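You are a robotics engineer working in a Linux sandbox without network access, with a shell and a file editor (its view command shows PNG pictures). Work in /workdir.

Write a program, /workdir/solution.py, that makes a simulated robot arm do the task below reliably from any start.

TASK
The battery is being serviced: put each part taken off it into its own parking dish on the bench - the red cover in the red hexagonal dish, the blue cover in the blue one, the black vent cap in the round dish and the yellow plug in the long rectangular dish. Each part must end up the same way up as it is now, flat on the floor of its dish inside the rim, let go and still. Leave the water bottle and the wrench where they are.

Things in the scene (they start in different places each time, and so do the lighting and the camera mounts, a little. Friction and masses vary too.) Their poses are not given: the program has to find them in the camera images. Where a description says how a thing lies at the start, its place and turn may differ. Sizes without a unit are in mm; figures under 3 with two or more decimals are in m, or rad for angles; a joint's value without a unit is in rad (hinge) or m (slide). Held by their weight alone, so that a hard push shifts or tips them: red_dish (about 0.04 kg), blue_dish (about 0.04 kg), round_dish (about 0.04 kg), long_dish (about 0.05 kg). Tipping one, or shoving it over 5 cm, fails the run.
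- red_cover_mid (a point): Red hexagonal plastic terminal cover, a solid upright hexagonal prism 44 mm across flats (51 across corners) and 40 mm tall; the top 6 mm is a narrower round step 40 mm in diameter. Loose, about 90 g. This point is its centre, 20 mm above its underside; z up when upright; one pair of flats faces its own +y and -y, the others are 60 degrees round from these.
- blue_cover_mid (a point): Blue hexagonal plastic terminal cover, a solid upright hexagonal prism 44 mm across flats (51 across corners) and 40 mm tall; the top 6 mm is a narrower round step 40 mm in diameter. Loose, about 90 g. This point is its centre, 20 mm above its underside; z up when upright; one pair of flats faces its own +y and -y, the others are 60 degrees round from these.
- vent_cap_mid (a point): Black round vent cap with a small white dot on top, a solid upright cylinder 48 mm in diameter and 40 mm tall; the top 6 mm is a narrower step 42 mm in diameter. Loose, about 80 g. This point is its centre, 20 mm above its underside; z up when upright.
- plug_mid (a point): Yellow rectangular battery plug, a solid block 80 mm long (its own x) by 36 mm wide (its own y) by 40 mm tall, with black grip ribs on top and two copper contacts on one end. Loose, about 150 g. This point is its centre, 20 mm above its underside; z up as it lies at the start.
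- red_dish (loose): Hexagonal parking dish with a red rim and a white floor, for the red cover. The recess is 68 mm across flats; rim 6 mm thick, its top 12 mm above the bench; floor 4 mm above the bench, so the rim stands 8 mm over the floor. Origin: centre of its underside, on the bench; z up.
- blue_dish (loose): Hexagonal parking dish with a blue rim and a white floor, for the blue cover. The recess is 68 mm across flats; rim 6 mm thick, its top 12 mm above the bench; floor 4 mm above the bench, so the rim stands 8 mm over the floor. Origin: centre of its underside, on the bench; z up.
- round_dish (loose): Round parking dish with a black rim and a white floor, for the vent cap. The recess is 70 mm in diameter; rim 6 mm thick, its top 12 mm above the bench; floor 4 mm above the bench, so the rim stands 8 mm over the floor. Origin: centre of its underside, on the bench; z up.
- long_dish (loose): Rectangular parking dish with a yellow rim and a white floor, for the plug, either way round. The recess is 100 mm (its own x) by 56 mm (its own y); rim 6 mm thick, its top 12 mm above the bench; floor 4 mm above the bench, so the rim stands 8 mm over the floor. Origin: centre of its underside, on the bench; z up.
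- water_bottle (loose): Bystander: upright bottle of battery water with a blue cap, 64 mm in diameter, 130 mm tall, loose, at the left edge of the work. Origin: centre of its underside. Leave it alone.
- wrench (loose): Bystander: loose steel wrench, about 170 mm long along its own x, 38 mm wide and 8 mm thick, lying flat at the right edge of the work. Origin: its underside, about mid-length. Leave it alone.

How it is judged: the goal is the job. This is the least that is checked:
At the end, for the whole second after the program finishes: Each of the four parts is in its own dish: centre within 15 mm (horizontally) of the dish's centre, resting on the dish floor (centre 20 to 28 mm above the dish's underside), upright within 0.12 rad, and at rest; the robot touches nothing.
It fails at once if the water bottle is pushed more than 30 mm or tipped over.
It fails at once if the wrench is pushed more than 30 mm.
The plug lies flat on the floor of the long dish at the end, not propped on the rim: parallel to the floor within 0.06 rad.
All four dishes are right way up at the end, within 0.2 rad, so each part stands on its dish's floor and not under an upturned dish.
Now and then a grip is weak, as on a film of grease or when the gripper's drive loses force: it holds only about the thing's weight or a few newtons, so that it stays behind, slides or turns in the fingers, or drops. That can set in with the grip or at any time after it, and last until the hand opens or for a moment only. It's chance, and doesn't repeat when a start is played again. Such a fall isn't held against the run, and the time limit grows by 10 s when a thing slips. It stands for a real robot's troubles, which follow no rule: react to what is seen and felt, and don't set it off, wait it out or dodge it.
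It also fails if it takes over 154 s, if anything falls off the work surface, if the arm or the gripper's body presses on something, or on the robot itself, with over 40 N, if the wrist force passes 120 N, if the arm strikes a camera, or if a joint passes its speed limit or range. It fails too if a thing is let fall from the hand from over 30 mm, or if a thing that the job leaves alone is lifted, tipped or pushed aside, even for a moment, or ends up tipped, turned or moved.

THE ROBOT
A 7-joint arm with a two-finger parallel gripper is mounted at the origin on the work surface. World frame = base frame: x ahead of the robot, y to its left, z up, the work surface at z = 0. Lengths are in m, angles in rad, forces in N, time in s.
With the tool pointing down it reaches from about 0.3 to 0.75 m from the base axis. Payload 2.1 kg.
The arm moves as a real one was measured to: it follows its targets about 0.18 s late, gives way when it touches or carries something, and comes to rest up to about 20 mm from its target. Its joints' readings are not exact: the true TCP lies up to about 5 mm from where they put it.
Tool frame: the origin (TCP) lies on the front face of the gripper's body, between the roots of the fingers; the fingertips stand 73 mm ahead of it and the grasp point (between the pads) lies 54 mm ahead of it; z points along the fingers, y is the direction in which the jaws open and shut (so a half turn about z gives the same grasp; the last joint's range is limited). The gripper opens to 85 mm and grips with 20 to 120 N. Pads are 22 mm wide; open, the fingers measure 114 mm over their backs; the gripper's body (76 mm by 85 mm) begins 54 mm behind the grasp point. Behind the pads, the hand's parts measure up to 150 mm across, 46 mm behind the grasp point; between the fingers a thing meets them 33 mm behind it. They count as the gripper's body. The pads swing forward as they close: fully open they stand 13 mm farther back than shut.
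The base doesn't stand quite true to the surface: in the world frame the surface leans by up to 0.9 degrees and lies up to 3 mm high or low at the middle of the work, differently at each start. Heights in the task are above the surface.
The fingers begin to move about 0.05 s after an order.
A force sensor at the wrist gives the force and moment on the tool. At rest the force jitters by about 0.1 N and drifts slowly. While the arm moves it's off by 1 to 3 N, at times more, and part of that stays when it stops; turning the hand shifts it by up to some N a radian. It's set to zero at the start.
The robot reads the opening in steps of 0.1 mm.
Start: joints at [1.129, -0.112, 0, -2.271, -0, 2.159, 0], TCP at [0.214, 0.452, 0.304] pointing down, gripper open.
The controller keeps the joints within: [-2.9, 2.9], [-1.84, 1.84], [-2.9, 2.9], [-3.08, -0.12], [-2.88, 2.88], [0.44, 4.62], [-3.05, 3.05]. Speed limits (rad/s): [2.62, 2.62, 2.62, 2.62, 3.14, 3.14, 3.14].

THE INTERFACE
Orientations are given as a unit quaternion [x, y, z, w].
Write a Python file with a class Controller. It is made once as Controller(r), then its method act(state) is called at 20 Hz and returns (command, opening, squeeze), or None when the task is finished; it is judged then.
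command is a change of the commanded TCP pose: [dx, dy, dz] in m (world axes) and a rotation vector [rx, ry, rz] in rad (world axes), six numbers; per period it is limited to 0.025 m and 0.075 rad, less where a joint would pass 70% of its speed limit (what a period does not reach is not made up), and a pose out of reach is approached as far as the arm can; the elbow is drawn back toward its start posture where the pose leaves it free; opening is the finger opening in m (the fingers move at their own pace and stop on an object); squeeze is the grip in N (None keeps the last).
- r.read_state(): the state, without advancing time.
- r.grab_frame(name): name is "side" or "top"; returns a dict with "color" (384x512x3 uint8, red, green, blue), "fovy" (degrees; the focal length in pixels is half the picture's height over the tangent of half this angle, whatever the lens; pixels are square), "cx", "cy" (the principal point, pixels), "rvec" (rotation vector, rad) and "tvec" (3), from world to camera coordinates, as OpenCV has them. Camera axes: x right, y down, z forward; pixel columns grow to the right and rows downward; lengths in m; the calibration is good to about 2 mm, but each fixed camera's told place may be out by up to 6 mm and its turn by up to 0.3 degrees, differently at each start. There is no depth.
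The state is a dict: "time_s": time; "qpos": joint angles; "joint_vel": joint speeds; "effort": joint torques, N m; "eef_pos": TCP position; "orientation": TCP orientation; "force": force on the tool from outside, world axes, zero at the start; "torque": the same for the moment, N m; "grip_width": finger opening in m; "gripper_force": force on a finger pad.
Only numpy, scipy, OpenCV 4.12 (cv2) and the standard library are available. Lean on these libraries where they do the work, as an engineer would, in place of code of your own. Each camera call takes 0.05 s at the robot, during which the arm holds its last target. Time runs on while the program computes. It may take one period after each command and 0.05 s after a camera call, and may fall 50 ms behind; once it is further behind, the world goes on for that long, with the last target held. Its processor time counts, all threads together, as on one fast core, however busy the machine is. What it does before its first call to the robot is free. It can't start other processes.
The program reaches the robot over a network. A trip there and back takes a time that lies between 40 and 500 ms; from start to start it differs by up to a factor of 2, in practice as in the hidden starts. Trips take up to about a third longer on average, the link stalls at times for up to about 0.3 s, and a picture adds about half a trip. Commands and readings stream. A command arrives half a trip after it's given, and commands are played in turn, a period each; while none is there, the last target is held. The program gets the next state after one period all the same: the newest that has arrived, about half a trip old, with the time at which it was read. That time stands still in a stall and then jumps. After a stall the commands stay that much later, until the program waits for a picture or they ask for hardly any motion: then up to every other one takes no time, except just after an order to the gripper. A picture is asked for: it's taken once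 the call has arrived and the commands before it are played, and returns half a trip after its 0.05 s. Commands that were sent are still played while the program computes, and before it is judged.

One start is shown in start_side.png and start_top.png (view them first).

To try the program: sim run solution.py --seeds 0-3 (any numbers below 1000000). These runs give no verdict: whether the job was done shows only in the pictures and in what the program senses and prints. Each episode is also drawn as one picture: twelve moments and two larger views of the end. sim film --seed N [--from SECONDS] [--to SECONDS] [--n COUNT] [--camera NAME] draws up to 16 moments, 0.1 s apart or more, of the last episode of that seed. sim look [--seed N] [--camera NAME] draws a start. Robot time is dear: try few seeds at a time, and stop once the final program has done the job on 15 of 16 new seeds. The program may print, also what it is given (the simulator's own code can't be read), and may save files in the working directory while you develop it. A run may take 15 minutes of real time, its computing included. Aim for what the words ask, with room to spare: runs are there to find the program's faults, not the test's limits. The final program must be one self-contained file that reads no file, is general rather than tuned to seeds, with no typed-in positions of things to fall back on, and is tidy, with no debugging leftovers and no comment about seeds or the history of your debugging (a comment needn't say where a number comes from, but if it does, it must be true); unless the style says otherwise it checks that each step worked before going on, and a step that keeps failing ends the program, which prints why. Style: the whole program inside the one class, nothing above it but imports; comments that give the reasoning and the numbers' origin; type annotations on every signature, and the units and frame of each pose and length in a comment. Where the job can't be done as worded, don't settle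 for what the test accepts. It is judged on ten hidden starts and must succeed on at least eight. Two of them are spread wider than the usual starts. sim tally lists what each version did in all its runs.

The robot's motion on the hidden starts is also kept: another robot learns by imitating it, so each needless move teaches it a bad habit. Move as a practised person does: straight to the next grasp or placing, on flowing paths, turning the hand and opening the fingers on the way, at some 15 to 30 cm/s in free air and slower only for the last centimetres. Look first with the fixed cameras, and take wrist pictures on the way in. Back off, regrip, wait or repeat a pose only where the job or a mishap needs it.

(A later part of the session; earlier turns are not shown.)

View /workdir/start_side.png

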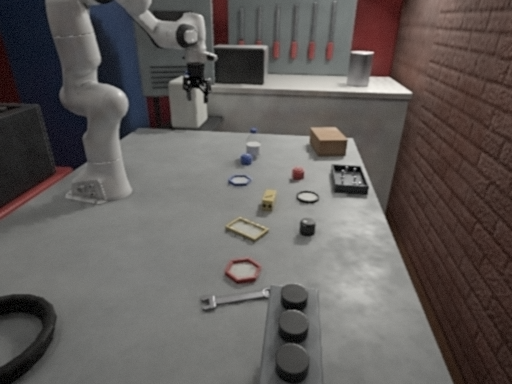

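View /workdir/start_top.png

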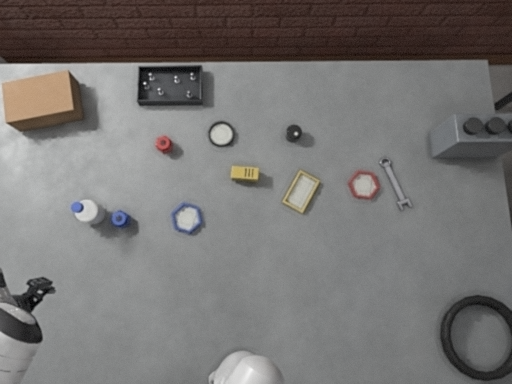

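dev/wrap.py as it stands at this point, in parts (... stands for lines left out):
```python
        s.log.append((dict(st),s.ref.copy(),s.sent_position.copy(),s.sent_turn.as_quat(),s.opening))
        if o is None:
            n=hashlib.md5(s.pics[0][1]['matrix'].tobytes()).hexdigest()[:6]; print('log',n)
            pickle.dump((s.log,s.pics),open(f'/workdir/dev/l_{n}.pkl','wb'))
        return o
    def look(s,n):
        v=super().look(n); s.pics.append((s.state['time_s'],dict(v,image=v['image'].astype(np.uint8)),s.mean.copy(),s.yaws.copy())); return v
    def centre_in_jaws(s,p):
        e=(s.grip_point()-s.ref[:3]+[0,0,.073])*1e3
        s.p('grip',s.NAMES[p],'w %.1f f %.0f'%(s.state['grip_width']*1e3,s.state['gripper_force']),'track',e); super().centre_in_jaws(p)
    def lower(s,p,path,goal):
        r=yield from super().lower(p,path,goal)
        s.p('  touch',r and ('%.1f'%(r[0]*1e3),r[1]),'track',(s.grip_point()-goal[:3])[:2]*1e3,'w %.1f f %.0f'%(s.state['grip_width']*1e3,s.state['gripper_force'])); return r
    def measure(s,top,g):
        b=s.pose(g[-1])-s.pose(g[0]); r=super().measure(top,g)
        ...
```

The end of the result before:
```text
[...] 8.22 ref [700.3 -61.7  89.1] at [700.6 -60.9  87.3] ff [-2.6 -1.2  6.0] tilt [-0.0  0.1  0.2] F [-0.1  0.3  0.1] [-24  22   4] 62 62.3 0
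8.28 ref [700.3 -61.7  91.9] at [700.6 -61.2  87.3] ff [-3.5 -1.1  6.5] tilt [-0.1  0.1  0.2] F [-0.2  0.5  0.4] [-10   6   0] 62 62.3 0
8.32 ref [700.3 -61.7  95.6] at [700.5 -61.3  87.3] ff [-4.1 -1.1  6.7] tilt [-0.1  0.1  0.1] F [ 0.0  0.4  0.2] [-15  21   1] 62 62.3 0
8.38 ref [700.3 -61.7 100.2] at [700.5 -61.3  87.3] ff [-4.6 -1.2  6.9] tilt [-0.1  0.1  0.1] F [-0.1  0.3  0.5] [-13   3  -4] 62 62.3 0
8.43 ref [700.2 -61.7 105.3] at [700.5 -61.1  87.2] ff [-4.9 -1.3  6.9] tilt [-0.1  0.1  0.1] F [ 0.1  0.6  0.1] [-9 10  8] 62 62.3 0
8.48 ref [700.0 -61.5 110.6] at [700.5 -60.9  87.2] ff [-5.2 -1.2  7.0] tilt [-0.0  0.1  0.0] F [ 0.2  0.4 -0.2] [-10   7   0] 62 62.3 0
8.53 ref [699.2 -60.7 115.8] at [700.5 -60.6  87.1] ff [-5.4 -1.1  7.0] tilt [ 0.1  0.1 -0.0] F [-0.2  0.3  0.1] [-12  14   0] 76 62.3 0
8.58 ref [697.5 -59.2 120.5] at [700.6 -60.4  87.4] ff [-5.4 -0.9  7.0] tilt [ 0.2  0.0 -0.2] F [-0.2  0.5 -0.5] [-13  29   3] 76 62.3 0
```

```bash
cd /workdir; python3 - <<'E'
s=open('solution.py').read()
s=s.replace("""        self.trail.append(self.ref)
        # The link""","""        acceleration = (self.ref - 2 * self.trail[-1] + self.trail[-2])[:3] / self.PERIOD ** 2
        self.trail.append(self.ref)
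        # The link""")
s=s.replace("""        push = jacobian @ np.linalg.solve(stiffness, self.JOINT_FRICTION * effort * self.FF)
""","""        wrist = self.jacobian(origins, axes, self.WZ)[:3]
        torque = (self.JOINT_FRICTION * effort * self.FF + self.KD * self.JOINT_DAMPING * rates
                  + flange[:3].T @ velocity[:3] * self.CD + wrist.T @ acceleration * self.MASS)
        push = jacobian @ np.linalg.solve(stiffness, torque)
""")
s=s.replace("self.push += 0.5 *","self.push += self.LP *")
s=s.replace("1.1, 0.8\n","1.1, 0.8\n    KD, CD, MASS, WZ, LP, WIN = 0, 0, 0, 0, 0.5, 12\n    JOINT_DAMPING = np.array([3.7, 5.4, 4.6, 4.4, 3, 1.7, 1.3])\n").replace("np.hanning(12)","np.hanning(self.WIN)")
open('solution.py','w').write(s)
t=open('dev/trk.py').read()
t=t.replace("kw.get('A',[(.04,.09),(.015,.06)])","kw.get('A',[(.048,.085),(.015,.06)])").replace("kw.get('B',[(.032,.07),(.016,.035)])","kw.get('B',[(.036,.06),(.016,.033)])")
t=t.replace("np.hypot(*e[-1,:2]),abs(e[-1,2]),","np.hypot(*e[min(np.where(e[:,2]>.004)[0][-1],len(e)-1),:2]),abs(e[-1,2]),")
t=t.replace("th[20:23]+=","th[14:20]*=rng.uniform(.85,1.15,6); th[20:23]+=")
open('dev/trk.py','w').write(t)
E
OMP_NUM_THREADS=1 python3 dev/trk.py "[{},dict(WIN=18),dict(KD=1,CD=25,MASS=6,LP=.8),dict(KD=1,CD=25,MASS=8,LP=.8),dict(KD=1,CD=25,MASS=8,LP=.8,WZ=-.05),dict(KD=1,CD=25,MASS=8,LP=.8,WIN=16),dict(KD=1,CD=25,MASS=10,LP=.8,WIN=16),dict(KD=.7,CD=18,MASS=8,LP=.8,WIN=16),dict(KD=.7,CD=18,MASS=6,LP=.8,WIN=16),dict(KD=.4,CD=10,MASS=5,LP=.8,WIN=16),dict(MASS=3,LP=.8,WIN=16),dict(MASS=5,LP=.8,WIN=16)]"
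```

```text
{} pick [2.5 2.3 0.9 2.6] [6.3 6.5 2.5 6.3] place [2.5 2.4 1.2 2.5] [6.  5.4 2.5 8.2]
{'WIN': 18} pick [2.  2.  0.8 3.6] [4.8 5.2 2.4 9.2] place [2.1 2.3 1.  4.2] [ 5.2  4.8  2.5 13.1]
{'KD': 1, 'CD': 25, 'MASS': 6, 'LP': 0.8} pick [2.7 2.6 0.7 2. ] [6.5 6.9 2.2 6.1] place [2.7 2.  1.6 1.7] [5.8 4.7 3.4 4.4]
{'KD': 1, 'CD': 25, 'MASS': 8, 'LP': 0.8} pick [2.9 2.3 0.6 2.2] [5.9 6.4 1.7 6.3] place [2.8 1.9 1.5 1.6] [5.3 4.3 3.6 4.3]
{'KD': 1, 'CD': 25, 'MASS': 8, 'LP': 0.8, 'WZ': -0.05} pick [3.1 2.3 0.6 2.2] [6.5 6.4 1.7 6.4] place [2.9 1.9 1.5 1.5] [5.4 4.4 3.6 4.1]
{'KD': 1, 'CD': 25, 'MASS': 8, 'LP': 0.8, 'WIN': 16} pick [2.6 2.2 0.6 2.2] [5.7 5.6 1.6 6.1] place [2.7 1.9 1.3 2.7] [4.8 4.2 3.4 7.8]
{'KD': 1, 'CD': 25, 'MASS': 10, 'LP': 0.8, 'WIN': 16} pick [3.3 2.1 1.  2.4] [6.7 4.9 2.5 6.1] place [2.9 1.8 1.1 2.7] [5.2 4.6 3.4 8.6]
{'KD': 0.7, 'CD': 18, 'MASS': 8, 'LP': 0.8, 'WIN': 16} pick [2.8 1.8 1.1 2.7] [5.8 4.6 2.6 6.6] place [2.5 1.8 1.  3. ] [4.7 3.8 2.7 8.2]
{'KD': 0.7, 'CD': 18, 'MASS': 6, 'LP': 0.8, 'WIN': 16} pick [2.1 1.8 0.7 2.5] [4.8 4.6 2.6 6.3] place [2.3 1.8 1.1 3. ] [5.  4.6 3.  7.3]
{'KD': 0.4, 'CD': 10, 'MASS': 5, 'LP': 0.8, 'WIN': 16} pick [2.2 1.8 1.  3.1] [5.1 4.5 2.6 7.5] place [2.1 1.9 0.9 3.7] [ 4.9  4.1  2.4 11.2]
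{'MASS': 3, 'LP': 0.8, 'WIN': 16} pick [2.2 1.9 1.  3.7] [5.8 4.9 2.9 9.3] place [2.1 2.1 0.8 4.2] [ 4.9  4.7  2.1 13.9]
{'MASS': 5, 'LP': 0.8, 'WIN': 16} pick [2.8 2.  1.4 3.8] [6.5 4.8 3.2 9. ] place [2.4 2.2 0.7 4.1] [ 5.1  4.3  2.2 15.3]
```

```bash
cd /workdir/dev; cat > refit.py <<'E'
from arm import *
import sys
from multiprocessing import Pool
from scipy.ndimage import maximum_filter1d
def one(name):
    log,pics=pickle.load(open(f'l_{name}.pkl','rb')); log=[l for l in log if l[0]['time_s']<25]
    t=np.array([l[0]['time_s'] for l in log]); n=len(t); lag=t-np.arange(n)*.05
    brk=[0,1]+[k for k in range(2,n) if t[k]-t[k-1]>.4]+[n]; clk=np.arange(n)*.05; seg=np.zeros(n,int)
    for i,(a,b) in enumerate(zip(brk,brk[1:])): clk[a:b]+=np.percentile(lag[a:b],70); seg[a:b]=i
    p0,R0,_=kin(Q0); off=p0-log[0][0]['eef_pos']; dR=R.from_matrix(R0)*R.from_quat(log[0][0]['orientation']).inv()
    q=Q0; QC=[]
    for l in log: q=ik(q,l[2],R.from_quat(l[3]).as_matrix()); QC.append(q)
    QC=np.array(QC); Q=np.array([l[0]['qpos'] for l in log]); dt=.025; T=np.arange(0,t[-1],dt)
    Qi=np.array([np.interp(T,t,c) for c in Q.T]).T; mats=[kin(q,True)[2:] for q in Qi]; Js=np.array([kin(q)[2] for q in Q])
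    held=np.array([l[0]['gripper_force']>5 for l in log]); low=np.array([l[0]['eef_pos'][2]<.1 for l in log])
    load=np.interp(T,t,-1.*(held&~low))
    V=np.array([l[0]['joint_vel'] for l in log]); sp=np.linalg.norm(np.einsum('nij,nj->ni',Js[:,:3],V),axis=1)
    w=1/(1+maximum_filter1d(sp,3)/.03); W=np.ones((n,7))*w[:,None]; W[:,2]/=1+np.abs(np.einsum('nj,nj->n',Js[:,2],V))/.01; W[maximum_filter1d(held&low,9)]=0
    def sim(th):
        qc=np.array([np.interp(T,np.maximum.accumulate(clk+th[23:][seg]),c) for c in QC.T]).T; q=Q[0]; v=np.zeros(7); o=[]
        for k in range(len(T)):
            q,v=step(q,v,qc[k],mats[k],th,np.array([0,0,load[k]]),dt); o.append(q)
        dq=np.array([np.interp(t,T,c) for c in np.array(o).T]).T-Q
        return np.c_[np.einsum('nij,nj->ni',Js,dq)*[1e3,1e3,1e3,200,200,200],dq[:,2]*50]
    th0=np.r_[0.9,1.3,0.75,1.08,0.8,0.62,0.65,.49,.58,.56,.44,.58,.1,.46,.55,1,.7,.8,.11,1.3,0,.6,-2,[.3]*(len(brk)-1)]
    def res(th): return np.r_[(sim(th)*W).ravel(),(th-th0)*3]
    def jac(th): b=res(th); return np.array([res(th+.02*e)-b for e in np.eye(len(th))]).T/.02
    r=least_squares(res,th0,jac,bounds=(np.r_[np.zeros(20),-9,-9,-9,np.zeros(len(th0)-23)],20),loss='soft_l1',max_nfev=25,x_scale=np.abs(th0)+.3)
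    e=sim(r.x); return r.x,np.sqrt((e[W[:,0]>.4]**2).mean(0))
if __name__=='__main__':
    np.set_printoptions(precision=2,linewidth=250)
    for x,e in Pool(4).map(one,sys.argv[1:]): print(x,e)
E
time OMP_NUM_THREADS=1 python3 refit.py cffb06 53b9a6 147d16 b3002a
```

```text
[ 0.67  1.56  0.44  1.08  0.75  0.41  0.46  0.48  0.48  0.58  0.43  0.68  0.57  0.18  0.53  0.9   0.75  0.61  0.04  0.96  0.16  0.58 -1.28  0.43  0.42  0.45] [0.51 0.42 1.2  0.66 0.37 0.2  1.54]
[ 0.57  1.54  0.48  1.26  0.78  0.35  0.42  0.2   0.42  0.52  0.92  0.69  0.22  0.99  0.53  1.    0.94  0.93  0.31  0.65  0.12  0.59 -1.75  0.4   0.12  0.3 ] [0.75 0.38 3.08 0.39 0.5  0.37 1.97]
[ 0.65  1.7   0.42  1.08  0.79  0.5   0.43  0.28  0.51  0.55  0.95  0.58  0.13  0.4   0.54  0.94  0.8   0.57  0.07  0.77 -0.03  0.66 -1.81  0.42  0.41  0.48] [0.32 0.4  0.75 0.48 0.55 0.25 1.54]
[ 0.57  1.33  0.5   0.99  0.71  0.48  0.42  0.39  0.46  0.55  0.88  0.59  0.08  0.21  0.42  0.85  0.79  0.64  0.11  0.75  0.2   0.54 -1.36  0.41  0.41  0.38] [0.41 0.42 0.89 0.47 0.62 0.35 2.36]

real	0m39.451s
user	1m57.626s
sys	0m0.203s
```

```bash
cd /workdir; python3 - <<'E'
s=open('solution.py').read()
s=s.replace("[0.9, 1.3, 0.75, 1.1, 0.6, 0.6, 0.6]","[0.62, 1.5, 0.46, 1.1, 0.76, 0.44, 0.43]").replace("[38, 28, 47, 24, 33, 24, 9.5]","[37, 28, 46, 23, 32, 23, 9]").replace("[450, 450, 450, 21, 21, 21]","[390, 390, 390, 12, 12, 12]").replace("[3.7, 5.4, 4.6, 4.4, 3, 1.7, 1.3]","[3.1, 4.6, 4.0, 4.2, 2.7, 1.6, 1.1]")
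open('solution.py','w').write(s)
t=open('dev/trk.py').read()
import re
t=re.sub(r"TH=np.array.*","TH=np.array([.62,1.5,.46,1.1,.76,.44,.43,.35,.47,.55,.8,.63,.25,.4,.52,.92,.81,.68,.1,.8,.1,.6,-1.5,0])\nimport copy\nCACHE={}\ndef mk(sd):\n    if sd not in CACHE: CACHE[sd]=make(sd); CACHE[sd].script=None\n    return copy.deepcopy(CACHE[sd])",t)
t=t.replace("c=make(sd)\n    for k","c=mk(sd)\n    for k").replace("uniform(.7,1.3,7)","uniform(.8,1.2,7)")
open('dev/trk.py','w').write(t)
open('dev/opt.py','w').write('''
from trk import *
for s in range(12): mk(s)
names=dict(V0=.03,VC=.15,KP=.85,E0=.004,FF=1.,KI=.8,KD=.5,CD=12,MASS=4,LP=.6)
x=np.log(list(names.values())); sg=np.ones(len(x))*.4; rng=np.random.default_rng(0)
with Pool(4) as P:
  for g in range(9):
    X=x+sg*rng.normal(size=(12,len(x))); X[0]=x; X[:,-1]=np.minimum(X[:,-1],0); X[:,2]=np.minimum(X[:,2],0); r=[]
    for y in X:
        kw=dict(zip(names,np.exp(y)),WIN=14); o=np.vstack(P.map(ep,[(s,kw) for s in range(12)]))
        r.append(((o[1::2,:4]**2).mean(0)@[1,1,.5,.1]+(o[::2,:4]**2).mean(0)@[.2,.4,.5,.2],o))
    i=np.argsort([a for a,_ in r]); o=r[0][1]; np.set_printoptions(precision=3)
    print(g,'%.2f %.2f'%(r[0][0],r[i[0]][0]),np.exp(x),o[1::2].mean(0)[:4].round(1),o[1::2].max(0)[:4].round(1),o[::2].max(0)[:4].round(1),flush=True)
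    x=np.average(X[i[:4]],axis=0,weights=[4,3,2,1]); sg*=.92
''')
E
cd dev; OMP_NUM_THREADS=1 python3 trk.py "[{},dict(FF=1,WIN=14)]"; time OMP_NUM_THREADS=1 python3 opt.py
```

```text
{} pick [2.6 2.  0.9 2.1] [7.1 6.2 2.7 5.6] place [2.4 2.4 1.  2.5] [7.  5.2 2.6 6.8]
{'FF': 1, 'WIN': 14} pick [2.5 2.1 0.8 2.9] [7.7 5.9 2.6 6.5] place [2.3 2.5 0.8 3.1] [7.1 5.3 2.  8.6]
0 18.67 18.67 [ 0.03   0.15   0.85   0.004  1.     0.8    0.5   12.     4.     0.6  ] [2.2 2.  0.9 2.8] [5.6 4.9 2.7 7.9] [5.3 5.  2.2 5.5]
1 16.50 13.93 [ 0.023  0.178  0.879  0.005  1.08   0.769  0.598 15.469  5.468  0.812] [2.1 1.7 1.1 2.6] [5.2 4.3 3.3 9.9] [6.3 5.  2.6 5. ]
2 15.33 12.93 [ 0.026  0.225  0.885  0.005  1.141  0.756  0.428 15.17   4.244  0.912] [1.9 1.7 1.2 2.8] [5.2 3.6 3.6 9.6] [5.9 4.9 2.5 4.8]
3 13.46 13.46 [ 0.03   0.223  0.964  0.003  1.201  0.702  0.426 12.944  4.908  0.851] [1.9 1.5 1.3 2.3] [4.8 3.2 4.1 6.6] [4.7 4.4 1.9 4.5]
4 13.44 13.44 [ 0.035  0.216  0.975  0.003  1.17   0.697  0.375 15.19   4.905  0.875] [1.9 1.5 1.2 2.5] [5.  3.6 3.6 9.1] [5.1 3.8 2.6 5. ]
5 13.77 13.77 [ 0.035  0.196  0.977  0.004  1.174  0.669  0.402 16.354  5.195  0.866] [1.9 1.5 1.2 2.3] [5.  3.6 3.5 7.1] [5.2 4.4 2.3 5.2]
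6 15.10 13.43 [ 0.037  0.195  0.857  0.003  1.143  0.572  0.396 16.362  5.461  0.932] [1.9 1.5 0.9 2.6] [4.8 4.  2.6 9.9] [6.  4.8 2.2 5.5]
7 12.61 12.61 [ 0.041  0.217  0.844  0.003  1.264  0.501  0.39  13.996  5.445  0.961] [1.8 1.3 1.1 2.4] [4.6 3.5 3.2 5.8] [5.4 4.2 2.2 4.8]
8 12.50 12.50 [ 0.044  0.194  0.883  0.004  1.318  0.501  0.388 13.382  5.543  0.97 ] [1.8 1.3 1.1 2.5] [4.6 3.2 3.9 5.6] [5.5 4.8 2.5 5. ]

real	8m32.850s
user	31m5.623s
sys	0m0.598s
```

```bash
cd /workdir; cat > dev/ed1.py <<'E'
s=open('/workdir/solution.py').read()
def rep(a,b):
    global s
    assert s.count(a)==1,(s.count(a),a); s=s.replace(a,b)
def between(a,b,new):
    global s
    i=s.index(a); j=s.index(b,i); s=s[:i]+new+s[j:]

rep("    COVERS, CAP, PLUG = (0, 1), 2, 3\n","    COVERS, CAP, PLUG, DISHES = (0, 1), 2, 3, (4, 5, 6, 7)\n    GRIPPED = 8  # an extra shape: the part in hand with the two fingertips\n")
rep("""    JOINT_STIFFNESS""","""    JOINT_DAMPING = np.array([3.1, 4.6, 4.0, 4.2, 2.7, 1.6, 1.1])  # N m s/rad
    JOINT_STIFFNESS""")
rep("fitted to a recording of this arm","fitted to recordings of this arm")
rep("""                                (recess, self.FLOOR, self.FLOOR)])
""","""                                (recess, self.FLOOR, self.FLOOR)])
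        self.shapes.append([])  # GRIPPED, made for each grip
""")
rep("""        self.middle = np.zeros(2)""","""        self.top_eye = np.zeros(3)  # where the top camera is
        self.middle = np.zeros(2)""")
between("        self.push = np.zeros(6)","        self.pressing = False","        self.bias = np.zeros(6)  # offset against sag: m, then a rotation vector\n")

between("    def pick(self","    def release(self",'''    def pick(self, part: int, yaw: float) -> Steps:
        """Go to the part and grip it. Returns whether it is held."""
        goal = self.hand_pose(self.pose(part)[:3] + [0, 0, self.GRIP_HEIGHT], yaw)
        opening = self.grip_opening(part, yaw)[0]
        # The hand is lined up 48 mm above the grip, before the fingertips pass the part's top.
        path = self.route(goal, [(0.048, 0.085), (0.015, 0.06)], opening, None)
        start_height, free = self.ref[2], deque(maxlen=10)
        for self.ref in self.and_stay(path, 3.0):
            if self.ref[2] > min(start_height + 0.03, goal[2] + 0.04):
                self.opening = opening  # clear of the last part by now
            yield
            off = self.offset_from(goal)
            if off[2] > 0.035 or np.hypot(*off[:2]) > 0.03 or not free:
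                free.append(self.state["force"][2])
            elif self.state["force"][2] - np.median(free) > 8.0:  # well over the 3 N of motion
                print(f"A finger landed on something at the {self.NAMES[part]}.")
                return False
            # The readings are older than the order to close will be when it arrives,
            # so the last millimetres are covered by then.
            if self.ref is path[-1] and abs(off[2]) < 0.006 and np.hypot(*off[:2]) < 0.005:
                break
        if np.linalg.norm(off) > 0.010:
            print(f"The hand did not get to the {self.NAMES[part]}.")
            return False

        # The arm has to stand while the fingers close, so that is when pictures are taken.
        self.opening = 0.0
        yield
        self.todo.discard(part)
        self.check_parked()
        side = None
        if self.doubt_across_jaws(part) > 0.0025:
            for _ in range(7):  # the fingers close at about 0.13 m/s
                yield
            side = self.look("side")
        widths: deque = deque(maxlen=3)  # the last three fresh readings
        stamp = self.state["time_s"]
        for _ in range(60):
            yield
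            if self.state["time_s"] > stamp:
                stamp = self.state["time_s"]
                widths.append(self.state["grip_width"])
            if len(widths) == 3 and np.ptp(widths) < 0.0005 and widths[-1] < opening - 0.005:
                break
        # The pads give by up to 2 mm; a cover caught by its corners is 7 mm wider.
        width = self.state["grip_width"]
        if not -0.004 < width - self.WIDTH[part] < 0.009:
            print(f"The grip on the {self.NAMES[part]} is {width * 1000:.0f} mm wide.")
            yield from self.release(opening)
            return False
        self.centre_in_jaws(part)
        if side:
            self.measure_gripped(side, part)
        return True

    def place(self, part: int, yaw: float) -> Steps:
        """Carry the held part to its dish and set it down. Returns False if it is lost."""
        gripped = self.state
        goal = self.placing_pose(part, yaw)
        # The path ends 2 mm under the expected floor, so the part comes to bear lightly.
        path = self.route(goal - [0, 0, 0.002, 0], [(0.036, 0.06), (0.016, 0.03)],
                          self.WIDTH[part], part)
        height = yield from self.lower(part, path, goal)
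        # The rim stands 8 mm over the floor. Landing on it is rare (say 1 in 25), so the
        # line between the two moves up from 4 mm with the doubt about the bench's lean.
        # A touch far higher than the rim is a part that has slid down in the fingers.
        rise = (self.block(self.THINGS + 3 * (part + 4)) - self.block(self.THINGS + 3 * part))[2]
        variance = rise @ self.cov @ rise + 0.0015 ** 2
        self.last_sigma = variance ** .5
        if height is not None and min(0.004 + variance * np.log(25) / 0.008, 0.0065) < height < 0.013:
            height = yield from self.feel_for_floor(part, goal, height)
        if height is None:
            print(f"The {self.NAMES[part]} slipped out of the fingers.")
            yield from self.halt()
            return False

        self.move_with_hand(part, gripped)
        if not -0.006 < height < 0.006:
            self.forget(part, 0.01)  # it has shifted in the fingers, and says nothing of the bench
        self.rest_on_bench(part, self.FLOOR, 0.001)
        self.seated[part] = -0.006 < height < 0.003
        # Opening only a little keeps the fingers off the rim and the neighbours.
        yield from self.release(self.state["grip_width"] + 0.016)
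        self.pressing = False
        self.unseen.add(part)
        return True

    def lower(self, part: int, path: list[np.ndarray], goal: np.ndarray) -> Steps:
        """Follow a path that ends in the dish until the held part bears on something.

        Returns the height above `goal` at which it stopped (m), or None if the part is
        lost on the way.
        """
        # If nothing is felt, creep 5 mm further and no more: under a weak grip the
        # fingers would slide down the part into the dish with next to no force.
        path = self.and_stay(path, 0.3) + [path[-1] - [0, 0, 0.0005 * k, 0] for k in range(1, 11)]
        free, felt = deque([self.wrench()], maxlen=8), 0
        for pose in self.and_stay(path, 1.2):
            if not felt:
                self.ref = pose
            self.pressing = np.linalg.norm(self.ref[:3] - goal[:3]) < 0.03
            stamp = self.state["time_s"]
            yield
            if self.state["grip_width"] < self.WIDTH[part] - 0.010:
                return None
            if self.state["time_s"] == stamp:
                continue
            off = self.offset_from(goal)
            self.free_wrench = np.median(free, axis=0)
            # On the slow last stretch the force wavers by about 1 N, before it by 3 N.
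            push = self.state["force"][2] - self.free_wrench[2]
            near = self.pressing and np.hypot(*off[:2]) < 0.015
            felt = felt + 1 if near and push > (2.0 if off[2] < 0.014 else 4.5) else 0
            if felt >= 2:
                break
            if not felt and off[2] > 0.006:
                free.append(self.wrench())
        return float(self.offset_from(goal)[2])

    def feel_for_floor(self, part: int, goal: np.ndarray, first: float) -> Steps:
        """After a touch `first` (m) above `goal`, try again 8 mm away from the side that touched.

        A part that was on the rim now goes lower. One that does not has slid down in the
        fingers and was on the floor already, so it is put back in the middle. Returns
        what `lower` does.
        """
        print(f"The {self.NAMES[part]} touched {first * 1000:.0f} mm early.")
        loads = []
        for _ in range(6):
            yield
            loads.append(self.wrench() - self.free_wrench)
        # Moment = lever x force, about a sensor at the flange.
        fx, fy, _, mx, my, _ = np.mean(loads, axis=0)
        depth = self.TOOL - self.FLANGE + self.GRIP_HEIGHT
        lever = np.array([-my - depth * fx, mx - depth * fy])
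        up = np.array([0, 0, first + 0.007, 0])
        for shift in (-0.008 * lever / (np.linalg.norm(lever) + 1e-9), np.zeros(2)):
            aim = goal + np.r_[shift, 0, 0]
            self.pressing = False
            for self.ref in self.glide([np.r_[self.ref[:2], goal[2:]] + up, aim + up], [0.05, 0.03]):
                yield
            path = self.glide([aim + [0, 0, max(first - 0.010, -0.002), 0]], [0.025])
            height = yield from self.lower(part, path, aim)
            if height is None or height < first - 0.004:
                break
        return height

''')

between("    def find_again(self","    def stand_clear(self",'''    def halt(self) -> Steps:
        """Brake to a stop in 0.3 s."""
        self.pressing = False
        step = self.trail[-1] - self.trail[-2]
        for share in np.linspace(1, 0, 7)[1:]:
            self.ref = self.ref + share * step
            yield

    def find_again(self, part: int) -> Steps:
        """After a miss or a slip, get the arm out of the picture and look for the part."""
        self.todo.add(part)
        self.seated[part] = False
        # It lies where it was, under the hand, or on the line between the two.
        spots = np.linspace(self.pose(part)[:2], self.state["eef_pos"][:2], 4)
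        for margin in (0.05, 0.12):  # m kept in view around those spots
            yield from self.stand_clear(spots, margin)
            if self.resurvey(self.look("top"), part):
                return
        raise RuntimeError(f"the {self.NAMES[part]} is not to be seen within reach.")

    def final_check(self) -> Steps:
        """Withdraw far enough for the top camera to see the parts not yet checked."""
        for margin in (0.08, 0.13):  # m; the first takes in a whole dish
            yield from self.stand_clear([self.pose(i)[:2] for i in self.unseen], margin)
            self.check_parked()
            if not self.unseen:
                return
        raise RuntimeError("the arm hides a dish, so the result cannot be checked.")

''')
rep("""                    and self.in_view(spots, margin, self.joints_for(goal))):
                break
""","""                    and self.view_room(np.array(spots), goal).min() > margin):
                break
        else:
            raise RuntimeError("there is no pose from which the dishes can be seen.")
""")
rep("""        for _ in range(3):  # the arm's own lag; the picture waits for the commands""","""        for _ in range(4):  # the arm's own lag; the picture waits for the commands""")
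rep("room_there = self.room(hand[None], self.WIDTH[part] + 0.016, part)[0]","room_there = self.room(hand[None], self.WIDTH[part] + 0.016, part, True)[0]")
between("                    if len(self.todo) == 4:","                    options.append((cost",'''                    if len(self.todo) == 4:
                        # Nothing is calibrated yet. The cameras' error cancels along the
                        # pads if the part is not turned, and across them the side camera
                        # measures it, best along x.
                        cost += 0.25 * turn + 0.2 * abs(np.cos(pick_yaw))
''')
rep("np.hanning(self.WIN)","np.hanning(14)"); rep("Averaging over half a second","Averaging over 0.6 s")

between("    def track(self","    def grip_point(",'''    def track(self) -> np.ndarray:
        """The command that keeps the hand on the reference.

        The arm is a soft spring with dry friction, which alone would leave it up to 10 mm
        short. So the target is offset by the stretch of that spring which the motion
        needs, and a slow integrator takes out the sag. The gains were tuned on the fitted
        model of the arm, with delays of 0.1 to 0.55 s.
        """
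        velocity = (self.ref - self.trail[-1]) / self.PERIOD
        acceleration = (velocity - (self.trail[-1] - self.trail[-2]) / self.PERIOD) / self.PERIOD
        self.trail.append(self.ref)
        miss, speed = self.off_trail()
        miss = np.clip(miss, -0.02, 0.02) * [1, 1, not self.pressing, 1, 1, 1]
        miss *= np.exp(-speed / 0.2)  # at speed it is mostly passing lag

        origins, axes = self.kinematics(self.state["qpos"])
        wrist, flange, tcp, tips = (self.jacobian(origins, axes, ahead) for ahead in
                                    (0.0, self.FLANGE, self.TOOL, self.TOOL + self.FINGER_LENGTH))
        inverse = np.linalg.pinv(tips)
        rates = inverse @ np.r_[velocity[:3], 0, 0, velocity[3]]
        moving = np.tanh(rates / 0.04)
        # A joint at rest is leant on toward its goal with about its friction, which
        # closes the dead band and is too little to make it overshoot.
        leaning = (1 - np.abs(moving)) * np.tanh(inverse @ miss / 0.0035)
        torque = (self.JOINT_FRICTION * (1.25 * moving + leaning)
                  + 0.4 * self.JOINT_DAMPING * rates + flange[:3].T @ (14 * velocity[:3])  # N s/m
                  + wrist[:3].T @ (5.5 * np.clip(acceleration[:3], -1.2, 1.2)))  # kg
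        stiffness = flange.T * self.FLANGE_STIFFNESS @ flange + np.diag(self.JOINT_STIFFNESS)
        self.bias = np.clip(self.bias + 0.55 * self.PERIOD * miss, -0.025, 0.025)
        offset = tcp @ np.linalg.solve(stiffness, torque) + self.bias

        shift = self.ref[:3] + offset[:3] - self.sent_position
        twist = (Rotation.from_rotvec(offset[3:]) * self.pointing_down(self.ref[3])
                 * self.sent_turn.inv()).as_rotvec()
        # Just inside the interface's limits, so that the sum of the commands is known.
        shift *= min(1, 0.024 / (np.linalg.norm(shift) + 1e-9))
        twist *= min(1, 0.072 / (np.linalg.norm(twist) + 1e-9))
        self.sent_position = self.sent_position + shift
        self.sent_turn = Rotation.from_rotvec(twist) * self.sent_turn
        return np.r_[shift, twist]

    def off_trail(self) -> tuple[np.ndarray, float]:
        """The move (m, rotation vector) onto the recent path, and the path's speed there (m/s).

        The link's delay varies, so the error is taken to the nearest point of the path.
        """
        trail = np.array(self.trail)
        gaps = trail[:, :3] - [0, 0, self.FINGER_LENGTH] - self.grip_point()
        legs = np.diff(gaps, axis=0)
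        along = np.clip(-(gaps[:-1] * legs).sum(axis=1) / ((legs ** 2).sum(axis=1) + 1e-12), 0, 1)
        gaps = gaps[:-1] + along[:, None] * legs
        k = np.linalg.norm(gaps, axis=1).argmin()
        yaw = trail[k, 3] + along[k] * (trail[k + 1, 3] - trail[k, 3])
        turn = self.pointing_down(yaw) * Rotation.from_quat(self.state["orientation"]).inv()
        return np.r_[gaps[k], turn.as_rotvec()], float(np.linalg.norm(legs[k]) / self.PERIOD)

    def wrench(self) -> np.ndarray:
        """The force (N) and the moment (N m) at the wrist."""
        return np.r_[self.state["force"], self.state["torque"]]

    def offset_from(self, pose: np.ndarray) -> np.ndarray:
        """Where the fingertips are (m), from where they would be at a pose of the hand."""
        return self.grip_point() - pose[:3] + [0, 0, self.FINGER_LENGTH]

''')
rep("        self.pressing = False  # contact","        self.free_wrench = np.zeros(6)  # the wrist's reading just before a touch\n        self.pressing = False  # contact")
rep("        self.seated: set[int] = set()  # parts that were felt to reach their dish's floor","        self.seated = [False] * 4  # whether each part was felt to reach its dish's floor")

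between("    def in_view(self","    # --------------------------------------------------------------- the filter",'''    def view_room(self, spots: np.ndarray, pose: np.ndarray) -> np.ndarray:
        """How far (m) each spot (x, y) on the bench is from what the arm hides from the top."""
        origins, axes = self.kinematics(self.joints_for(pose))
        # The arm as chains of 70 mm balls: from the shoulder to the TCP, then across the
        # elbow and along the forearm's bulge, whose widths were read off the pictures.
        chain = np.vstack([origins[1:], origins[-1] + self.TOOL * axes[-1]])
        bulge = origins[5] - 0.075 * axes[5]
        starts = np.vstack([chain[:-1], origins[3] - 0.06 * axes[3], bulge - 0.12 * axes[4]])
        ends = np.vstack([chain[1:], origins[3] + 0.06 * axes[3], bulge])
        balls = np.linspace(starts, ends, 5).reshape(-1, 3)
        scale = self.top_eye[2] / (self.top_eye[2] - balls[:, 2])
        shadows = self.top_eye[:2] + (balls[:, :2] - self.top_eye[:2]) * scale[:, None]
        return (cdist(spots, shadows) - 0.07 * scale).min(axis=1)

''')
rep("from scipy.spatial.transform","from scipy.spatial.distance import cdist\nfrom scipy.spatial.transform")
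rep("    def centre_in_jaws(",'''    def doubt_across_jaws(self, part: int) -> float:
        """The standard deviation (m) of a part's place in the direction the jaws close."""
        jaw = Rotation.from_quat(self.state["orientation"]).apply([0, 1, 0])
        model = jaw @ (self.block(self.THINGS + 3 * part) - self.arm_error(self.grip_point()))
        return float(np.sqrt(model @ self.cov @ model))

    def centre_in_jaws(''')
rep("""            top = self.look("top")
            parts, dishes = self.colour_maps(top, 0.03), self.colour_maps(top, 0.01)
            found = [self.search(parts if i < 4 else dishes, i) for i in range(8)]
""","""            top = self.look("top")
            self.top_eye = top["eye"]
            maps, allowed = self.all_colour_maps(top), self.open_ground()
            found = [self.search(maps[i], i, allowed) for i in range(8)]
""")
rep("""        self.top_eye = top["eye"]
        self.middle""","        self.middle")
between("    def check_parked(","    def rim_gap(",'''    def measure_gripped(self, side: dict, part: int) -> None:
        """See where closing has pushed the part, which ties the cameras to the arm."""
        pose, grip = self.apparent(side, part), self.grip_point()
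        hand = grip + self.arm_error(grip) @ self.mean - self.pose(part)[:3]
        centre, half = self.planar(-pose[3]) @ hand[:2], self.WIDTH[part] / 2
        # The fingertips, 22 x 12 mm up to 35 mm from their ends, are drawn with the part;
        # the linkage above them is left out of the fit.
        tip, root = hand[2] + 0.003, hand[2] + 0.038
        far, near = sorted((centre + [0, sign * (half + 0.006)] for sign in (-1, 1)),
                           key=self.planar(-pose[3]).T.dot(np.eye(2)).T.dot(side["eye"][:2] - pose[:2]).dot) if 0 else (None, None)
        toward_camera = np.sign((self.planar(-pose[3]) @ (side["eye"] - pose[:3])[:2])[1])
        far, near = ((self.rectangle(0.022, 0.012) + centre + [0, sign * (half + 0.006)], tip, root)
                     for sign in (-toward_camera, toward_camera))
        self.shapes[self.GRIPPED] = [(self.rectangle(0.036, 0.12) + centre, root + 0.004, root + 0.08)]
        others = [self.silhouette(side, self.GRIPPED, pose)]
        others += [self.silhouette(side, i, self.apparent(side, i)) for i in range(8) if i != part]
        self.shapes[self.GRIPPED] = [far] + self.shapes[part] + [near]
        for _ in range(2):  # the second pass is centred on the first one's result
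            (pose,), quality, share = self.fit(side, [self.GRIPPED], [pose], others, False)
        self.last_quality = quality, share
        if quality > 0.5 and share > 0.4:
            self.observe(side, part, pose, 0.4)

    def check_parked(self) -> None:
        """Look at the parts set down since the last look; any that is amiss is due again."""
        parts = [i for i in self.unseen if self.in_view(i + 4)]
        if not parts:
            return
        top = self.look("top")
        for part in parts:
            self.forget(part + 4, 0.0005)
            if not self.measure(top, [part + 4, part]):
                self.seated[part] = False
                if not self.resurvey(top, part):
                    self.todo.add(part)
            self.unseen.discard(part)
            # A part propped on the rim leans inward and looks up to 6 mm better placed
            # than it is, so more room is asked of one that was not felt to be seated.
            if self.rim_gap(part) < (0.0 if self.seated[part] else 0.006):
                print(f"The {self.NAMES[part]} is not well inside its dish.")
                self.todo.add(part)

    def in_view(self, thing: int) -> bool:
        """Whether the arm leaves all of a thing in the top camera's view."""
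        return bool(self.view_room(self.footprint(thing, 0), self.ref).min() > 0.008)

''')
s=s.replace(s[s.index("        far, near = sorted("):s.index("        toward_camera =")],"")
between("    def locate_lost(","    def find_bottle(",'''    def resurvey(self, top: dict, lost: int) -> bool:
        """Search for a lost part and measure again all in view, as it may have struck them."""
        maps, cells, allowed = self.all_colour_maps(top), self.plan_cells(), self.open_ground()
        # The bottle's cap is as blue as the cover, and shows beyond the bottle's foot.
        eye = self.top_eye
        cap = eye[:2] + (self.bottle - eye[:2]) * (eye[2] - 0.03) / (eye[2] - self.BOTTLE_HEIGHT)
        allowed &= np.linalg.norm(cells - cap, axis=2) > 0.03
        visible = [lost] + [i for i in range(8) if i != lost and self.in_view(i)]
        for thing in visible:
            before = self.apparent(top, thing)
            near = np.linalg.norm(cells - before[:2], axis=2) < (np.inf if thing == lost else 0.06)
            pose, score = self.search(maps[thing], thing, allowed & near)
            if thing == lost:
                self.last_score = score
            if thing == lost and score < 0.4:
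                return False
            if thing == lost or (score > 0.4 and np.linalg.norm(pose[:2] - before[:2]) > 0.006):
                self.put(thing, pose, 0.0)
                if thing % 4 not in self.todo:
                    self.seated[thing % 4] = False
                    self.unseen.add(thing % 4)
        # Parts are fitted together with any dish they lie in or against.
        alone = set(visible) & set(self.DISHES)
        for part in set(visible) - set(self.DISHES):
            overlap = {dish: self.depth_inside(self.footprint(dish, 0), self.footprint(part, 0)).max()
                       for dish in self.DISHES}
            if max(overlap.values()) > 0.003:
                self.put(part, self.apparent(top, part), self.FLOOR)
            dishes = [dish for dish in self.DISHES if overlap[dish] > -0.008]
            alone -= set(dishes)
            if not self.measure(top, dishes + [part]) and part == lost:
                return False
        for dish in alone:
            self.measure(top, [dish])
        return True

''')
rep("    def colour_maps(self",'''    def open_ground(self) -> np.ndarray:
        """The plan view's cells that are ahead of the arm, within reach and not hidden by it."""
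        cells = self.plan_cells()
        visible = self.view_room(cells.reshape(-1, 2), self.ref).reshape(cells.shape[:2]) > 0.01
        return visible & (cells[..., 0] > 0.25) & (np.linalg.norm(cells, axis=2) < 0.8)

    def all_colour_maps(self, view: dict) -> list[list[np.ndarray]]:
        """The colour maps for each thing, at the height of most of its colour."""
        return [self.colour_maps(view, 0.03)] * 4 + [self.colour_maps(view, 0.01)] * 4

    def colour_maps(self''')
between("    def search(self","        outline = self.shapes[thing][0][0]\n        best",'''    def search(self, maps: list[np.ndarray], thing: int,
               allowed: np.ndarray) -> tuple[np.ndarray, float]:
        """The allowed pose that best matches a thing's colour and outline, and its score (to 1)."""
        cells = self.plan_cells()
''')
rep("cv2.minMaxLoc(scores, reach)","cv2.minMaxLoc(scores, allowed.astype(np.uint8))")
rep("(-1, self.stamp(0.8 * recess, yaw))","(-0.5, self.stamp(0.8 * recess, yaw))")
rep("if thing >= 4:  # the floor","if thing in self.DISHES:  # the floor")
rep("layers[1] * waves[:2]","layers[sides] * waves[:2]")
rep("        free = np.array([[True","        sides = 3 if things[0] == self.GRIPPED else 1  # the layer of the first thing's own sides\n        free = np.array([[True")
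open('/workdir/solution.py','w').write(s)

w=open('/workdir/dev/wrap.py').read()
w=w.replace("r and ('%.1f'%(r[0]*1e3),r[1])","r and '%.1f'%(r*1e3)")
w=w[:w.index("    def locate_lost")]+'''    def resurvey(s,top,p):
        r=super().resurvey(top,p); s.p('    lost',p,r,'score %.2f'%s.last_score,s.pose(p)*1e3); return r
    def move_with_hand(s,p,g):
        s.p('  sigma %.1f'%(s.last_sigma*1e3)); super().move_with_hand(p,g)
    def measure_gripped(s,v,p):
        s.grips=getattr(s,'grips',[])+[(len(s.pics)-1,p,s.mean.copy(),s.cov.copy(),s.yaws.copy(),dict(s.state))]
        b=s.pose(p)-s.pose(p+4); d=s.doubt_across_jaws(p); super().measure_gripped(v,p)
        s.p('    side q %.2f share %.2f'%s.last_quality,'yaw %.0f'%np.degrees(s.ref[3]),'moved',(s.pose(p)-s.pose(p+4)-b)[:3]*1e3)
'''
w=w.replace("pickle.dump((s.log,s.pics),","pickle.dump(getattr(s,'grips',[]),open(f'/workdir/dev/g_{n}.pkl','wb')); pickle.dump((s.log,s.pics),").replace("s.yaws.copy())); return v","s.yaws.copy(),s.ref.copy(),dict(s.state))); return v")
open('/workdir/dev/wrap.py','w').write(w)
E
python3 dev/ed1.py; OMP_NUM_THREADS=1 python3 dev/off.py | cut -c1-170; cd dev; sed -i 's/np.linalg.norm(c.miss\[3:5\])\*57.3e-3,abs(c.miss\[5\])\*57.3e-3/0,0/; s/(.016,.033)/(.016,.03)/' trk.py; OMP_NUM_THREADS=1 python3 trk.py "[{}]"
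cat > show.py <<'E'
import sys,pickle,cv2,numpy as np
sys.path.insert(0,'/workdir')
from solution import Controller
rows=[]
for n in sys.argv[1:]:
    log,pics=pickle.load(open(f'l_{n}.pkl','rb'))
    for t,v,m,y,*_ in pics[2:]:
        if v['name']!='top': continue
        c=Controller(None); c.state,c.ref=[l for l in log if l[0]['time_s']<=t][-1][:2]; c.top_eye=v['eye']
        px=np.dstack(np.meshgrid(np.arange(512),np.arange(384),1)).reshape(-1,3); H=np.linalg.inv(v['matrix'][:,[0,1,3]]); w=px@H.T
        hid=(c.view_room(w[:,:2]/w[:,2:],c.ref)<0).reshape(384,512).astype(np.uint8)
        im=v['image'][...,::-1].copy(); cv2.drawContours(im,cv2.findContours(hid,0,1)[0],-1,(0,255,0),1)
        im=cv2.resize(im[60:330,70:440],None,fx=1.3,fy=1.3,interpolation=cv2.INTER_CUBIC)
        cv2.putText(im,'%s %.1f'%(n,t),(5,20),0,.6,(0,255,255),1); rows.append(im)
while len(rows)%4: rows.append(rows[0]*0)
cv2.imwrite('m.png',np.vstack([np.hstack(rows[i:i+4]) for i in range(0,len(rows),4)]))
E
python3 show.py cffb06 53b9a6 b3002a
```

View /workdir/dev/m.png

```text
0 0.78 0.07 bottle [579. 426.] bench [-0.1  1.6  5.1] [1.8 4.2 3.4 2.9 3.4 2. ] nis [0.6 1.4 0.4 0.2 0.1 1.3 0.1 0.3] q [88.7 87.1 58.6 81.7 83.2 82.4 81.8 81.1]
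     3 y-0.5>-0.3 op68 room73 h302/131 T2.8/2.1 c0.01 | 0 y-0.2>-0.5 op76 room66 h146/133 T2.4/2.9 c0.01 | 1 y-0.1>-0.1 op76 room54 h148/163 T2.5/3.0 c0.02 | 2 y-0.1>-0.1
1 0.71 0.07 bottle [540. 399.] bench [ -1.2 -10.9   3.1] [1.8 4.6 3.6 2.7 3.1 1.8] nis [2.2 0.1 0.5 0.2 5.8 0.3] q [90.7 91.1 54.  83.1 84.4 84.8 84.9 80.8]
     2 y1.4>1.4 op80 room38 h302/148 T3.1/2.9 c0.02 | 1 y1.4>0.9 op76 room90 h133/133 T2.4/2.6 c0.01 | 0 y0.7>0.6 op76 room47 h145/133 T2.2/2.7 c0.01 | 3 y0.3>-1.1 op68 r
2 0.72 0.07 bottle [555. 420.] bench [ 0.1 -0.9  8.2] [1.8 5.2 3.5 3.  3.6 2.1] nis [0.6 1.7 0.4 0.5 1.  0.1 0.9] q [88.8 87.7 46.7 80.8 81.9 82.2 83.5 83.5]
     0 y1.1>1.2 op76 room60 h302/130 T2.8/2.0 c0.01 | 1 y1.3>1.7 op76 room27 h146/147 T2.3/2.4 c0.01 | 2 y1.7>1.7 op80 room52 h144/162 T2.0/2.8 c0.02 | 3 y0.4>1.1 op68 ro
3 0.78 0.06 bottle [378. 447.] bench [-0.3 11.2 -2.8] [1.8 4.6 3.1 2.7 3.2 1.9] nis [0.4 0.6 0.3 7.4 0.9 0.1 0.8 0.9] q [89.6 87.2 61.1 81.2 81.5 82.7 82.4 82.1]
     2 y1.4>1.4 op80 room32 h302/148 T2.3/4.2 c0.02 | 0 y1.5>1.9 op76 room123 h147/133 T2.5/2.6 c0.01 | 1 y1.9>2.0 op76 room40 h145/133 T2.2/2.8 c0.01 | 3 y0.8>1.9 op68 r
4 0.74 0.06 bottle [549. 420.] bench [-0.2 -8.6 -0.3] [1.8 4.3 3.2 2.8 3.2 1.8] nis [0.1 1.3 0.1 1.5 0.7 0.3 0.5 0.6] q [90.4 87.1 57.3 83.  82.7 83.7 80.  79.3]
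     2 y1.4>1.4 op80 room122 h302/131 T3.5/2.1 c0.01 | 1 y1.6>1.9 op76 room64 h146/148 T2.4/3.3 c0.01 | 3 y1.7>0.4 op68 room26 h147/133 T2.5/3.2 c0.01 | 0 y0.7>0.7 op76 r
5 0.68 0.06 bottle [546. 438.] bench [ 0.   3.9 13.9] [1.8 4.7 3.1 2.6 3.1 1.9] nis [0.3 1.4 5.5 1.7 1.2 0.7 0.1 0.1] q [89.5 89.  60.3 82.8 86.8 84.  83.5 83.1]
     3 y1.4>1.6 op68 room143 h302/133 T2.4/2.9 c0.01 | 1 y1.6>1.5 op76 room75 h145/132 T2.2/2.5 c0.01 | 0 y1.2>1.5 op76 room29 h133/163 T2.2/4.0 c0.02 | 2 y1.5>1.5 op80 r
6 0.63 0.06 bottle [531. 459.] bench [ 0.8 -6.5 -3.2] [1.8 4.6 3.2 2.7 3.  1.8] nis [1.6 0.7 0.6 2.5 0.  0.9 0.2 0.2] q [89.4 86.8 56.3 81.4 84.1 85.3 82.  82.5]
     2 y1.4>1.4 op80 room46 h302/131 T2.6/2.4 c0.01 | 1 y0.9>1.0 op76 room31 h148/132 T2.6/2.5 c0.01 | 0 y0.9>0.6 op76 room98 h146/133 T2.4/2.8 c0.01 | 3 y1.8>2.6 op68 ro
7 0.67 0.07 bottle [456. 405.] bench [ 0.2 10.7  9.3] [1.8 5.8 3.4 2.8 3.3 1.8] nis [1.  1.8 2.7 0.5 0.1 2.1 1.8] q [91.  88.  60.3 82.8 85.5 83.9 81.7 84.2]
     2 y1.4>1.4 op80 room68 h302/148 T2.8/3.0 c0.03 | 3 y1.3>2.4 op68 room58 h145/133 T2.1/2.9 c0.01 | 0 y2.2>2.0 op76 room24 h148/132 T2.7/2.5 c0.01 | 1 y1.6>1.4 op76 ro
8 0.71 0.06 bottle [567. 399.] bench [-0.3 -7.5 -5.1] [1.8 3.8 3.1 2.6 3.  1.8] nis [0.2 1.1 1.3 0.5 0.8 0.6 0.  0.1] q [89.2 87.8 54.7 81.8 83.5 82.2 84.9 80.5]
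     3 y2.3>2.3 op68 room102 h302/148 T3.1/2.9 c0.01 | 1 y2.4>1.8 op76 room58 h145/133 T2.2/2.9 c0.01 | 2 y1.8>1.8 op80 room34 h146/148 T2.4/2.9 c0.02 | 0 y1.2>0.9 op76 r
9 0.74 0.06 bottle [501. 411.] bench [-0.1 -7.1  2.1] [1.8 5.1 3.3 2.7 3.2 1.8] nis [3.4 0.8 0.5 1.7 0.4 0.  0.1] q [90.2 90.  55.4 79.6 83.9 83.3 81.8 81.2]
     2 y1.4>1.4 op80 room64 h302/131 T3.0/2.2 c0.01 | 0 y2.3>2.5 op76 room30 h148/132 T3.0/2.4 c0.01 | 1 y1.9>2.0 op76 room122 h148/133 T2.8/2.9 c0.01 | 3 y-0.9>0.3 op68 
10 0.80 0.07 bottle [462. 405.] bench [ 0.6 -9.8  5.5] [1.8 4.2 3.4 2.7 3.1 1.9] nis [0.7 0.6 1.2 1.2 0.1 1.7 0. ] q [87.6 86.3 57.7 82.  84.4 84.1 83.  83.3]
     2 y1.4>1.4 op80 room118 h302/133 T2.8/3.0 c0.01 | 1 y0.9>0.8 op76 room82 h148/148 T2.6/2.9 c0.02 | 0 y-0.1>-0.6 op76 room27 h148/148 T3.0/3.1 c0.02 | 3 y-0.8>-0.8 op
11 0.69 0.06 bottle [534. 405.] bench [-0.1  4.6 -2. ] [1.8 4.3 3.1 2.7 3.2 1.8] nis [1.1 1.2 2.2 0.5 0.5 0.1 1.2 0.9] q [91.1 88.9 59.1 82.2 81.9 83.4 83.  79.7]
     2 y1.4>1.4 op80 room77 h302/148 T4.2/3.9 c0.03 | 1 y1.0>1.0 op76 room50 h148/132 T3.3/2.5 c0.01 | 0 y1.1>1.3 op76 room66 h145/133 T2.2/2.5 c0.01 | 3 y0.4>-0.7 op68 r
{} pick [1.9 1.4 1.  2.1] [6.  4.3 2.6 5.1] place [1.7 1.3 1.  2.7] [ 4.3  3.2  4.2 10.1]
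```

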